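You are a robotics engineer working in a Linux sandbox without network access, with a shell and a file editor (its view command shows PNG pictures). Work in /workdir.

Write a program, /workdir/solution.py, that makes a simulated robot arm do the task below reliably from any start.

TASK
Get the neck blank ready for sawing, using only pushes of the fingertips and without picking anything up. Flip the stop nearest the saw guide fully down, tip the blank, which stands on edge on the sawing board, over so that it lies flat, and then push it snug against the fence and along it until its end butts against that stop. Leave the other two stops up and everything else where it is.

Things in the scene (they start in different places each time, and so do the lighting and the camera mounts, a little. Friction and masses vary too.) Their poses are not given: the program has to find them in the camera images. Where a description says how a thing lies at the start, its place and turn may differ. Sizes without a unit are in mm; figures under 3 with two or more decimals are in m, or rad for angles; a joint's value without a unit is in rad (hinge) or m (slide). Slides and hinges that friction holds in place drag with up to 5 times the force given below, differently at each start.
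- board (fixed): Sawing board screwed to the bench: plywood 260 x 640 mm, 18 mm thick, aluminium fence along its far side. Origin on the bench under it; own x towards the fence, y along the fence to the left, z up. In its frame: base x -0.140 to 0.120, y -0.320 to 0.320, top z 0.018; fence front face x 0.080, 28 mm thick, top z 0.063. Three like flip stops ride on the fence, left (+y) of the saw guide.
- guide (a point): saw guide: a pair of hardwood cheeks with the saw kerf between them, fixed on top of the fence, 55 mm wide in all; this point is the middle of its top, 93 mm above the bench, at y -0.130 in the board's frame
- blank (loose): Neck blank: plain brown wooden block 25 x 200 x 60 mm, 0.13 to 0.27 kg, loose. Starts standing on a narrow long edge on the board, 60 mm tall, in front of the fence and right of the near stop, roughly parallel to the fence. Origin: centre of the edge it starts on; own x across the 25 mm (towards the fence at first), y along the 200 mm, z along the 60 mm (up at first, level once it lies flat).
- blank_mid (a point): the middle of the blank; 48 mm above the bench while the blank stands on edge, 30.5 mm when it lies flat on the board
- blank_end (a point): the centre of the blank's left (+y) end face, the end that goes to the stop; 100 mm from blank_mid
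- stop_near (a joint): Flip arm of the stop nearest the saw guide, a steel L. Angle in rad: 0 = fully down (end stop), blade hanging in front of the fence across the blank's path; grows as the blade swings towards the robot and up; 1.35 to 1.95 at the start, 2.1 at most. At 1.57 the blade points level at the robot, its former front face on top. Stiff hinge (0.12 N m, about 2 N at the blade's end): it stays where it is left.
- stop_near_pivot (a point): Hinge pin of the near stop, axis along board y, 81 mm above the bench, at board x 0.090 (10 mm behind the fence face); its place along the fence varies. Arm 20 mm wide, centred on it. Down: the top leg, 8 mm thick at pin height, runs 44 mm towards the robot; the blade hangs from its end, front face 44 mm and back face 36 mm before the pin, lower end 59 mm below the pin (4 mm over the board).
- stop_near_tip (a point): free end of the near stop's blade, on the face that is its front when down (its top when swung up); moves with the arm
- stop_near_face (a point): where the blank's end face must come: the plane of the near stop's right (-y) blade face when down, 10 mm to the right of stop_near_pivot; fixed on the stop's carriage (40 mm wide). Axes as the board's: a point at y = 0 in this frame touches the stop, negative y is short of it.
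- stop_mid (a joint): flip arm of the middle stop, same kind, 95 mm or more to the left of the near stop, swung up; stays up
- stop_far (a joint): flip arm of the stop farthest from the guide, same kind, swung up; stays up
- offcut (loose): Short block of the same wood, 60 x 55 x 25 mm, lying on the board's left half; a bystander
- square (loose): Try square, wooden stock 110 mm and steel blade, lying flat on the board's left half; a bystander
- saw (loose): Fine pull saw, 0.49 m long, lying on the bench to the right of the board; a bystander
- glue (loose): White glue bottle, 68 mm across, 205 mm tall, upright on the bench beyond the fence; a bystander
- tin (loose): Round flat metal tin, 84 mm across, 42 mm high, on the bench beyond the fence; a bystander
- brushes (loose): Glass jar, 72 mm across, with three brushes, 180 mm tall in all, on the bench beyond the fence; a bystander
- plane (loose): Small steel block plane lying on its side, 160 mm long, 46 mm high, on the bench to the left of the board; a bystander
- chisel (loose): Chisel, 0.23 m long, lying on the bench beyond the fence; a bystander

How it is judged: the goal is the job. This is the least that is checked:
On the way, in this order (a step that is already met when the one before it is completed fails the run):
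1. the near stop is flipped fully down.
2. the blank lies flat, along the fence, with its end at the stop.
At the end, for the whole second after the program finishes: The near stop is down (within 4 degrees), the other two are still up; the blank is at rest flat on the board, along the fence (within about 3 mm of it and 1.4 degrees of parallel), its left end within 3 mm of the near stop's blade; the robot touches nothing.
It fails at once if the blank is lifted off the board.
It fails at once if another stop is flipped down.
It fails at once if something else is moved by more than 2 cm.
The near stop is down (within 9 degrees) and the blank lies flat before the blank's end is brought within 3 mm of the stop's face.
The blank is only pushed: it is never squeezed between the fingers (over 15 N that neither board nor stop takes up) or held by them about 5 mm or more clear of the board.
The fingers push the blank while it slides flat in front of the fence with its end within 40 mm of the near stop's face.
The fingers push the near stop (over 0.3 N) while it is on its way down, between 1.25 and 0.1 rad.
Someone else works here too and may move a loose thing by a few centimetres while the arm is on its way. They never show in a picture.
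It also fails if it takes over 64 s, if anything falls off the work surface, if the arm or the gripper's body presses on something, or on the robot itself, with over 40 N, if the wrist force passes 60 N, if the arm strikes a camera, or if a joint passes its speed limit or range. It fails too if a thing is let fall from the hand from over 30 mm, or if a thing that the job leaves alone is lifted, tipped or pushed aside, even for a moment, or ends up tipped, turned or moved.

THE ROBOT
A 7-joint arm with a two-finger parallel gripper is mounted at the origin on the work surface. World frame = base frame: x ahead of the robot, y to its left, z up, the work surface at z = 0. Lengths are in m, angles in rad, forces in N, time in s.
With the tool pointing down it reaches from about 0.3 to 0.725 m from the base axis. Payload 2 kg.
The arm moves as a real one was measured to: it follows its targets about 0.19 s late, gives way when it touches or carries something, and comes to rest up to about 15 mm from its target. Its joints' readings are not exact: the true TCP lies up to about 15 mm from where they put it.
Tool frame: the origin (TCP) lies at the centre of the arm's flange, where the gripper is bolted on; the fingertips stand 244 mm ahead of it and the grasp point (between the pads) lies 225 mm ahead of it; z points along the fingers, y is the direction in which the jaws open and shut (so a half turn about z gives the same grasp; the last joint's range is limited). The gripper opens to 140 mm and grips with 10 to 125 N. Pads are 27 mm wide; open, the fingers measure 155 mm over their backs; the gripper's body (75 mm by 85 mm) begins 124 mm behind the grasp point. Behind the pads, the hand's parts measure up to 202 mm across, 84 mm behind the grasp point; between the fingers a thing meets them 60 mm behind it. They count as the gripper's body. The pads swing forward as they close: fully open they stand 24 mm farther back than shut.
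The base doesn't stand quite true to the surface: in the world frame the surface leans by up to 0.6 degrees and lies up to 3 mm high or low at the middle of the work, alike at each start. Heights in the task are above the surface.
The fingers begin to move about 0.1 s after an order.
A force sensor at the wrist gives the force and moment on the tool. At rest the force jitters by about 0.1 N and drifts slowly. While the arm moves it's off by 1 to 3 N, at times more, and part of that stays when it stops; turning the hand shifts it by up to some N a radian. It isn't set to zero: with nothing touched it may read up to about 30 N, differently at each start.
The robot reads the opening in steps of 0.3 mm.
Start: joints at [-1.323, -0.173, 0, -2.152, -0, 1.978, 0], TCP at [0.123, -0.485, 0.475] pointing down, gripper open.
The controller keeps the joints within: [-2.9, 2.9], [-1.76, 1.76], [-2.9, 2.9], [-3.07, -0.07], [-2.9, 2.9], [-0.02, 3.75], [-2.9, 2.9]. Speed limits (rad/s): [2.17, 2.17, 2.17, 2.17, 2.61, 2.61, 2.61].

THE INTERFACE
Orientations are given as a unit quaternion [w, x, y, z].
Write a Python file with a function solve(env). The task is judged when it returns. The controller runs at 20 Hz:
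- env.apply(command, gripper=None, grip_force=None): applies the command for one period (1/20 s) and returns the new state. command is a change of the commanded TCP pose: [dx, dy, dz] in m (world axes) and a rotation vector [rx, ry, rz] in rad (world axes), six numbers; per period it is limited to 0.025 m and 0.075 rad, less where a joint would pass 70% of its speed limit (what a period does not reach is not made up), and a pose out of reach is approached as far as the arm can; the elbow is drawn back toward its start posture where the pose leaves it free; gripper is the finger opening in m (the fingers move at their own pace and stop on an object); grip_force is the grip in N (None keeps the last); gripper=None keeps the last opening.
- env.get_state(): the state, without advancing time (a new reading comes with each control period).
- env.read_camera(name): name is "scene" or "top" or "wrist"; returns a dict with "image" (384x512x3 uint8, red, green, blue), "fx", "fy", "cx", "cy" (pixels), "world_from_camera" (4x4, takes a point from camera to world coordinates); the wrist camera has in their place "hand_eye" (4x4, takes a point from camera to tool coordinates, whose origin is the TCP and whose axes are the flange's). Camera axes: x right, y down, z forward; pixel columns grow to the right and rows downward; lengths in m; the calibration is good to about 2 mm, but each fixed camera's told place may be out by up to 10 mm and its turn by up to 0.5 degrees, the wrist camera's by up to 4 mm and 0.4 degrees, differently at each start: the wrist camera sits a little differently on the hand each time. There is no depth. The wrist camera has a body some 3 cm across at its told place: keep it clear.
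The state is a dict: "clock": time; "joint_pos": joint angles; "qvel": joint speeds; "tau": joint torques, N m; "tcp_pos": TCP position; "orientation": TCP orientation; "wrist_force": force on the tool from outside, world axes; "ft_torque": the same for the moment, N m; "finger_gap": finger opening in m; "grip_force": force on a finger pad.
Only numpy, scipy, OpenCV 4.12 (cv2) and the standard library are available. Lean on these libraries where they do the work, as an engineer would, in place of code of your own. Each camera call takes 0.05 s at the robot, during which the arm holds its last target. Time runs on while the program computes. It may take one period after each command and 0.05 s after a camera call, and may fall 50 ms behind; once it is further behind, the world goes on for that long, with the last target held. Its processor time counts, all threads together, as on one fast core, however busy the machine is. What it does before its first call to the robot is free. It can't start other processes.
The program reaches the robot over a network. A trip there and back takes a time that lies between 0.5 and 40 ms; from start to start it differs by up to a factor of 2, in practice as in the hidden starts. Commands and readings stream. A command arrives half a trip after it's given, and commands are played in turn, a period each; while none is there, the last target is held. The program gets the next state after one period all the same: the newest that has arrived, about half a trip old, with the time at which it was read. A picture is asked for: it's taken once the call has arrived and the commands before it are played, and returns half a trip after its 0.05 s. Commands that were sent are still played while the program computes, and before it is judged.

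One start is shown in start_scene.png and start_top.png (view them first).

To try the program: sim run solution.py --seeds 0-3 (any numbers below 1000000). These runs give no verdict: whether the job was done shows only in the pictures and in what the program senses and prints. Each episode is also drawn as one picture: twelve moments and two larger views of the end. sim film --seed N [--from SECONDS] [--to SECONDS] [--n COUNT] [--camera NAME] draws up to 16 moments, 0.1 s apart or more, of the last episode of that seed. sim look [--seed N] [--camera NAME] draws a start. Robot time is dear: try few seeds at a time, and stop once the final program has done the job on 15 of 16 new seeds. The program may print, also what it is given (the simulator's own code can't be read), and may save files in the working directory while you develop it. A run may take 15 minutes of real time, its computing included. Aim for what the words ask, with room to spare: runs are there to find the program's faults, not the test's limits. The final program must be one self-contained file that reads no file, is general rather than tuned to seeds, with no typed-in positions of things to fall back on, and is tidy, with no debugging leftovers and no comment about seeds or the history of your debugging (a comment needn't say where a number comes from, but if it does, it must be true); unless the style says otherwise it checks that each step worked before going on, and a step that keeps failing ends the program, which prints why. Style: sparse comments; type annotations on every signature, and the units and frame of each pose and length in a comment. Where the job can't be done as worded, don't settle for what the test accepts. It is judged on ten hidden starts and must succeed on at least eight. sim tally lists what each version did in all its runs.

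View /workdir/start_scene.png

View /workdir/start_top.png

```bash
cd /workdir; ls -la; sim --help; sim run --help; sim look --help; sim film --help; nproc; python3 -V
```

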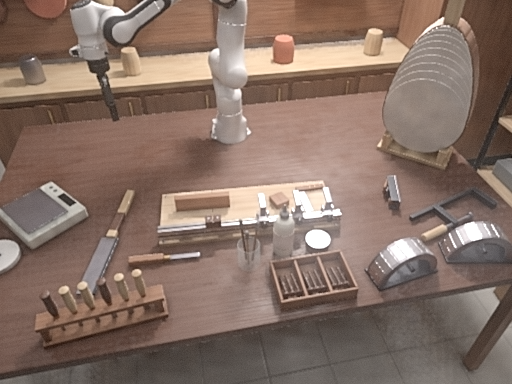

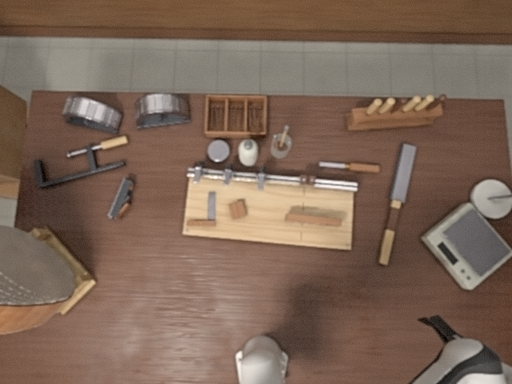

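```text
total 572
drwxr-xr-x  3 agent agent   4096 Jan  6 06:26 .
drwxr-xr-x 23 root  root    4096 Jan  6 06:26 ..
drwxr-xr-x  2 agent agent   4096 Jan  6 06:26 pics
-rw-r--r--  1 agent agent 298432 Jan  1  1970 start_scene.png
-rw-r--r--  1 agent agent 271017 Jan  1  1970 start_top.png
usage: sim [-h] {run,look,film,tally} ...

positional arguments:
  {run,look,film,tally}

options:
  -h, --help            show this help message and exit
usage: sim run [-h] [--seeds SEEDS] [--film] program

positional arguments:
  program

options:
  -h, --help     show this help message and exit
  --seeds SEEDS
  --film
usage: sim look [-h] [--seed SEED] [--camera CAMERA]

options:
  -h, --help       show this help message and exit
  --seed SEED
  --camera CAMERA
usage: sim film [-h] [--seed SEED] [--from START] [--to STOP] [--n N]
                [--camera CAMERA]

options:
  -h, --help       show this help message and exit
  --seed SEED
  --from START
  --to STOP
  --n N
  --camera CAMERA
4
Python 3.13.15
```

```bash
cd /workdir; for s in 1 2 3; do sim look --seed $s --camera top; done; sim look --seed 1 --camera wrist; sim look --seed 1; ls -la pics; sim tally; python3 -c "import cv2,scipy,numpy;print(cv2.__version__,scipy.__version__,numpy.__version__)"; python3 -c "import matplotlib"
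```

```text
picture: /workdir/pics/look_1.png
picture: /workdir/pics/look_2.png
picture: /workdir/pics/look_3.png
picture: /workdir/pics/look_4.png
picture: /workdir/pics/look_5.png
total 1344
drwxr-xr-x 2 agent agent   4096 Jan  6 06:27 .
drwxr-xr-x 3 agent agent   4096 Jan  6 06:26 ..
-rw-r--r-- 1 agent agent 268510 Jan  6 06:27 look_1.png
-rw-r--r-- 1 agent agent 270947 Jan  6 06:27 look_2.png
-rw-r--r-- 1 agent agent 269987 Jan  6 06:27 look_3.png
-rw-r--r-- 1 agent agent 234380 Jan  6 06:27 look_4.png
-rw-r--r-- 1 agent agent 311988 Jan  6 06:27 look_5.png
no runs yet
4.12.0 1.16.1 2.3.5
Traceback (most recent call last):
  File "<string>", line 1, in <module>
    import matplotlib
ModuleNotFoundError: No module named 'matplotlib'
```

```bash
cd /workdir; python3 -c "
import cv2,numpy as np
a=[cv2.imread(f'pics/look_{i}.png') for i in range(1,6)]
print([x.shape for x in a])
t=[cv2.resize(x[110:290,140:400],None,fx=3,fy=3,interpolation=cv2.INTER_CUBIC) for x in a[:3]+[cv2.imread('start_top.png')]]
cv2.imwrite('m.png',np.vstack([np.hstack(t[:2]),np.hstack(t[2:])]))
cv2.imwrite('m2.png',np.hstack(a[3:5]))
"
```

View /workdir/m.png

View /workdir/m2.png

```text
[(384, 512, 3), (384, 512, 3), (384, 512, 3), (384, 512, 3), (384, 512, 3)]
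```

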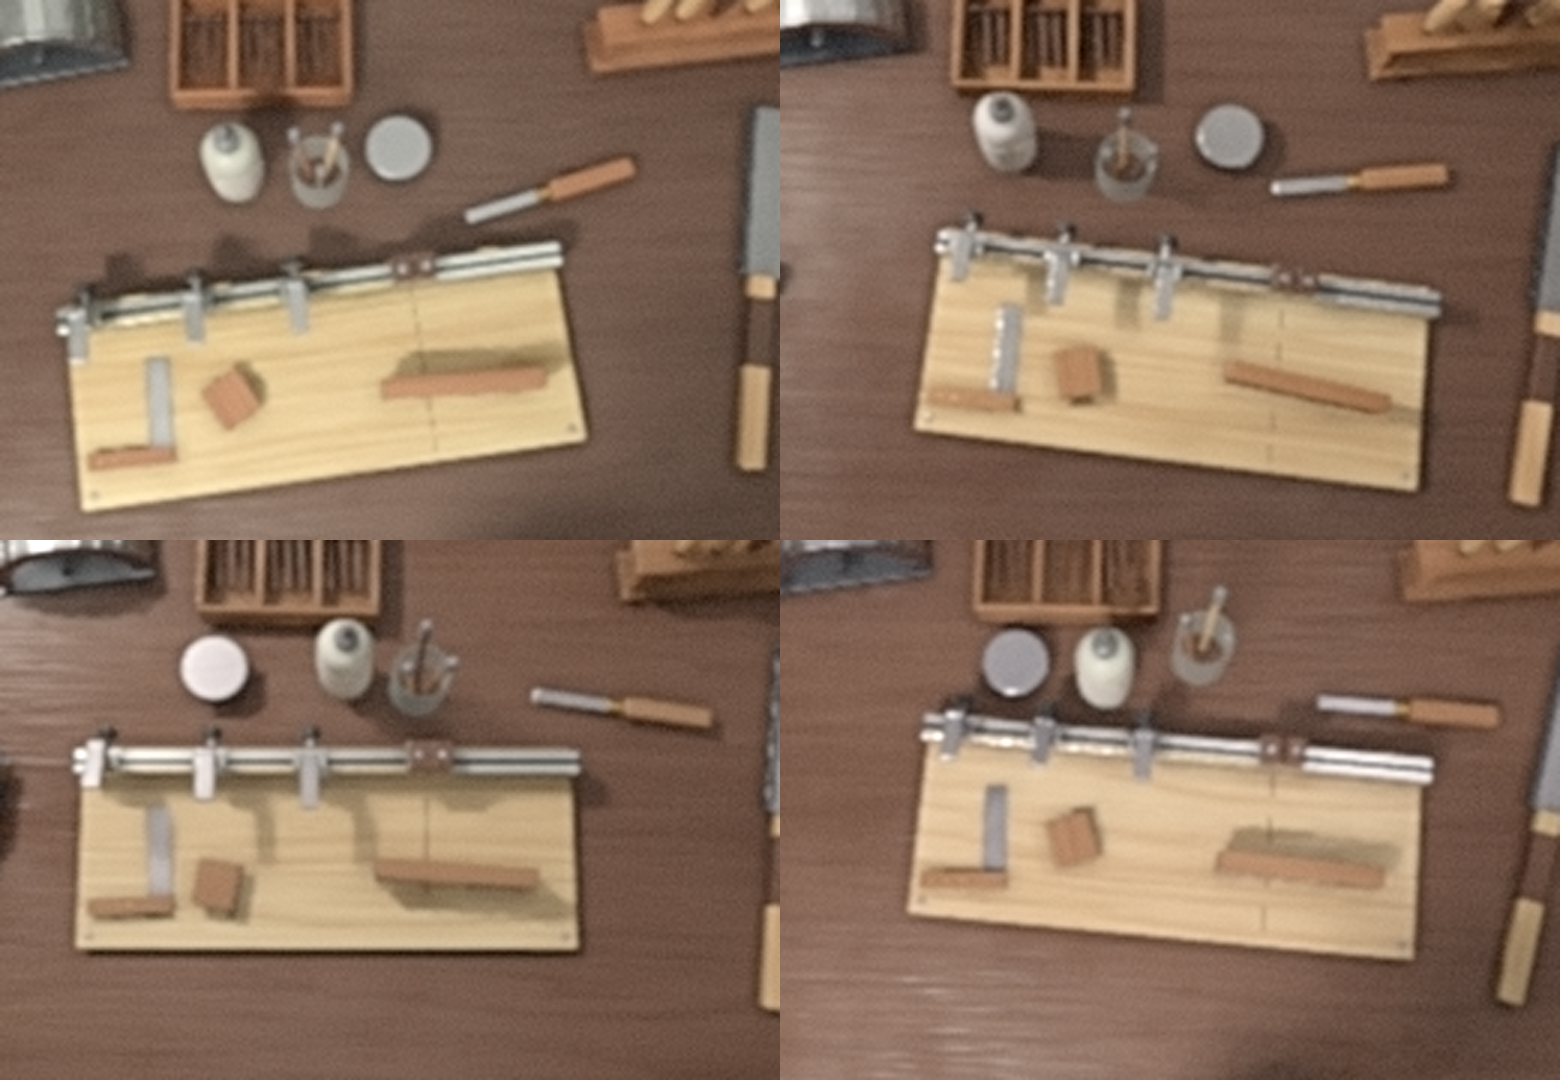

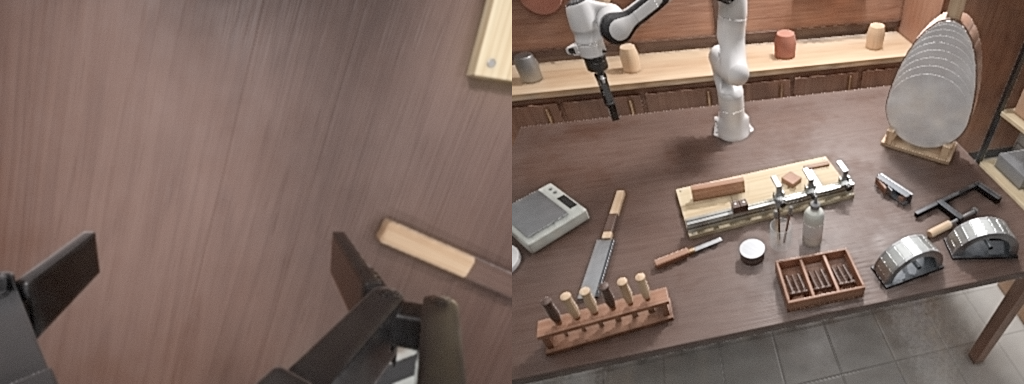

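```bash
cd /workdir; mkdir -p d; cat > p0.py <<'E'
import numpy as np, pickle
def solve(env):
    np.set_printoptions(precision=4,suppress=True)
    print(env.get_state())
    o={}
    for n in ("top","scene","wrist"):
        c=env.read_camera(n); o[n]=c
        print(n,{k:v for k,v in c.items() if k!="image"})
    pickle.dump(o,open("/workdir/d/p0.pkl","wb"))
E
sim run p0.py --seeds 1; ls d
```

```text
seed 1: ran (1.47 s)
  peaks (forces smoothed over 0.04 s; joint_speed as a share of its limit): {'wrist_N': 0.06, 'joint_speed': 0.0}
  printed:
    {'clock': 0.0, 'joint_pos': array([-1.323 , -0.1743,  0.0002, -2.151 ,  0.    ,  1.9786, -0.    ]), 'qvel': array([-0.0019, -0.0001,  0.0023,  0.002 ,  0.0009,  0.0025,  0.0011]), 'tau': array([  0.123 , -25.3737,  -0.0099,  23.6606,   0.6783,   2.467 ,
            -0.0359]), 'tcp_pos': array([ 0.1228, -0.4847,  0.4759]), 'orientation': array([ 0.0006,  0.7891, -0.6142,  0.0007]), 'wrist_force': array([  2.0739, -13.3365,  -6.0346]), 'ft_torque': array([ 0.0311, -0.022 ,  0.0438]), 'grip_force': 0.0, 'finger_gap': 0.139988}
    top {'fx': 317.8361507429675, 'fy': 317.8361507429675, 'cx': 248.17497797051757, 'cy': 193.46762007577686, 'world_from_camera': array([[-0.0197, -0.9835,  0.1799,  0.3884],
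           [-0.9998,  0.0192, -0.0049,  0.0593],
           [ 0.0013, -0.18  , -0.9837,  1.2498],
           [ 0.    ,  0.    ,  0.    ,  1.    ]])}
    scene {'fx': 414.6428086671859, 'fy': 414.6428086671859, 'cx': 262.79666035727104, 'cy': 197.0158453815145, 'world_from_camera': array([[ 0.2316,  0.6475, -0.726 ,  1.6534],
           [ 0.9728, -0.1538,  0.1732, -0.1937],
           [ 0.0005, -0.7464, -0.6655,  1.0619],
           [ 0.    ,  0.    ,  0.    ,  1.    ]])}
    wrist {'fx': 355.3634190606625, 'fy': 355.3634190606625, 'cx': 255.66512387567906, 'cy': 197.07416735912253, 'hand_eye': array([[-0.0006,  0.9689,  0.2474, -0.0834],
           [-1.    , -0.0005, -0.0003, -0.0236],
           [-0.0002, -0.2474,  0.9689,  0.0211],
           [ 0.    ,  0.    ,  0.    ,  1.    ]])}
1 run
p0.pkl
```

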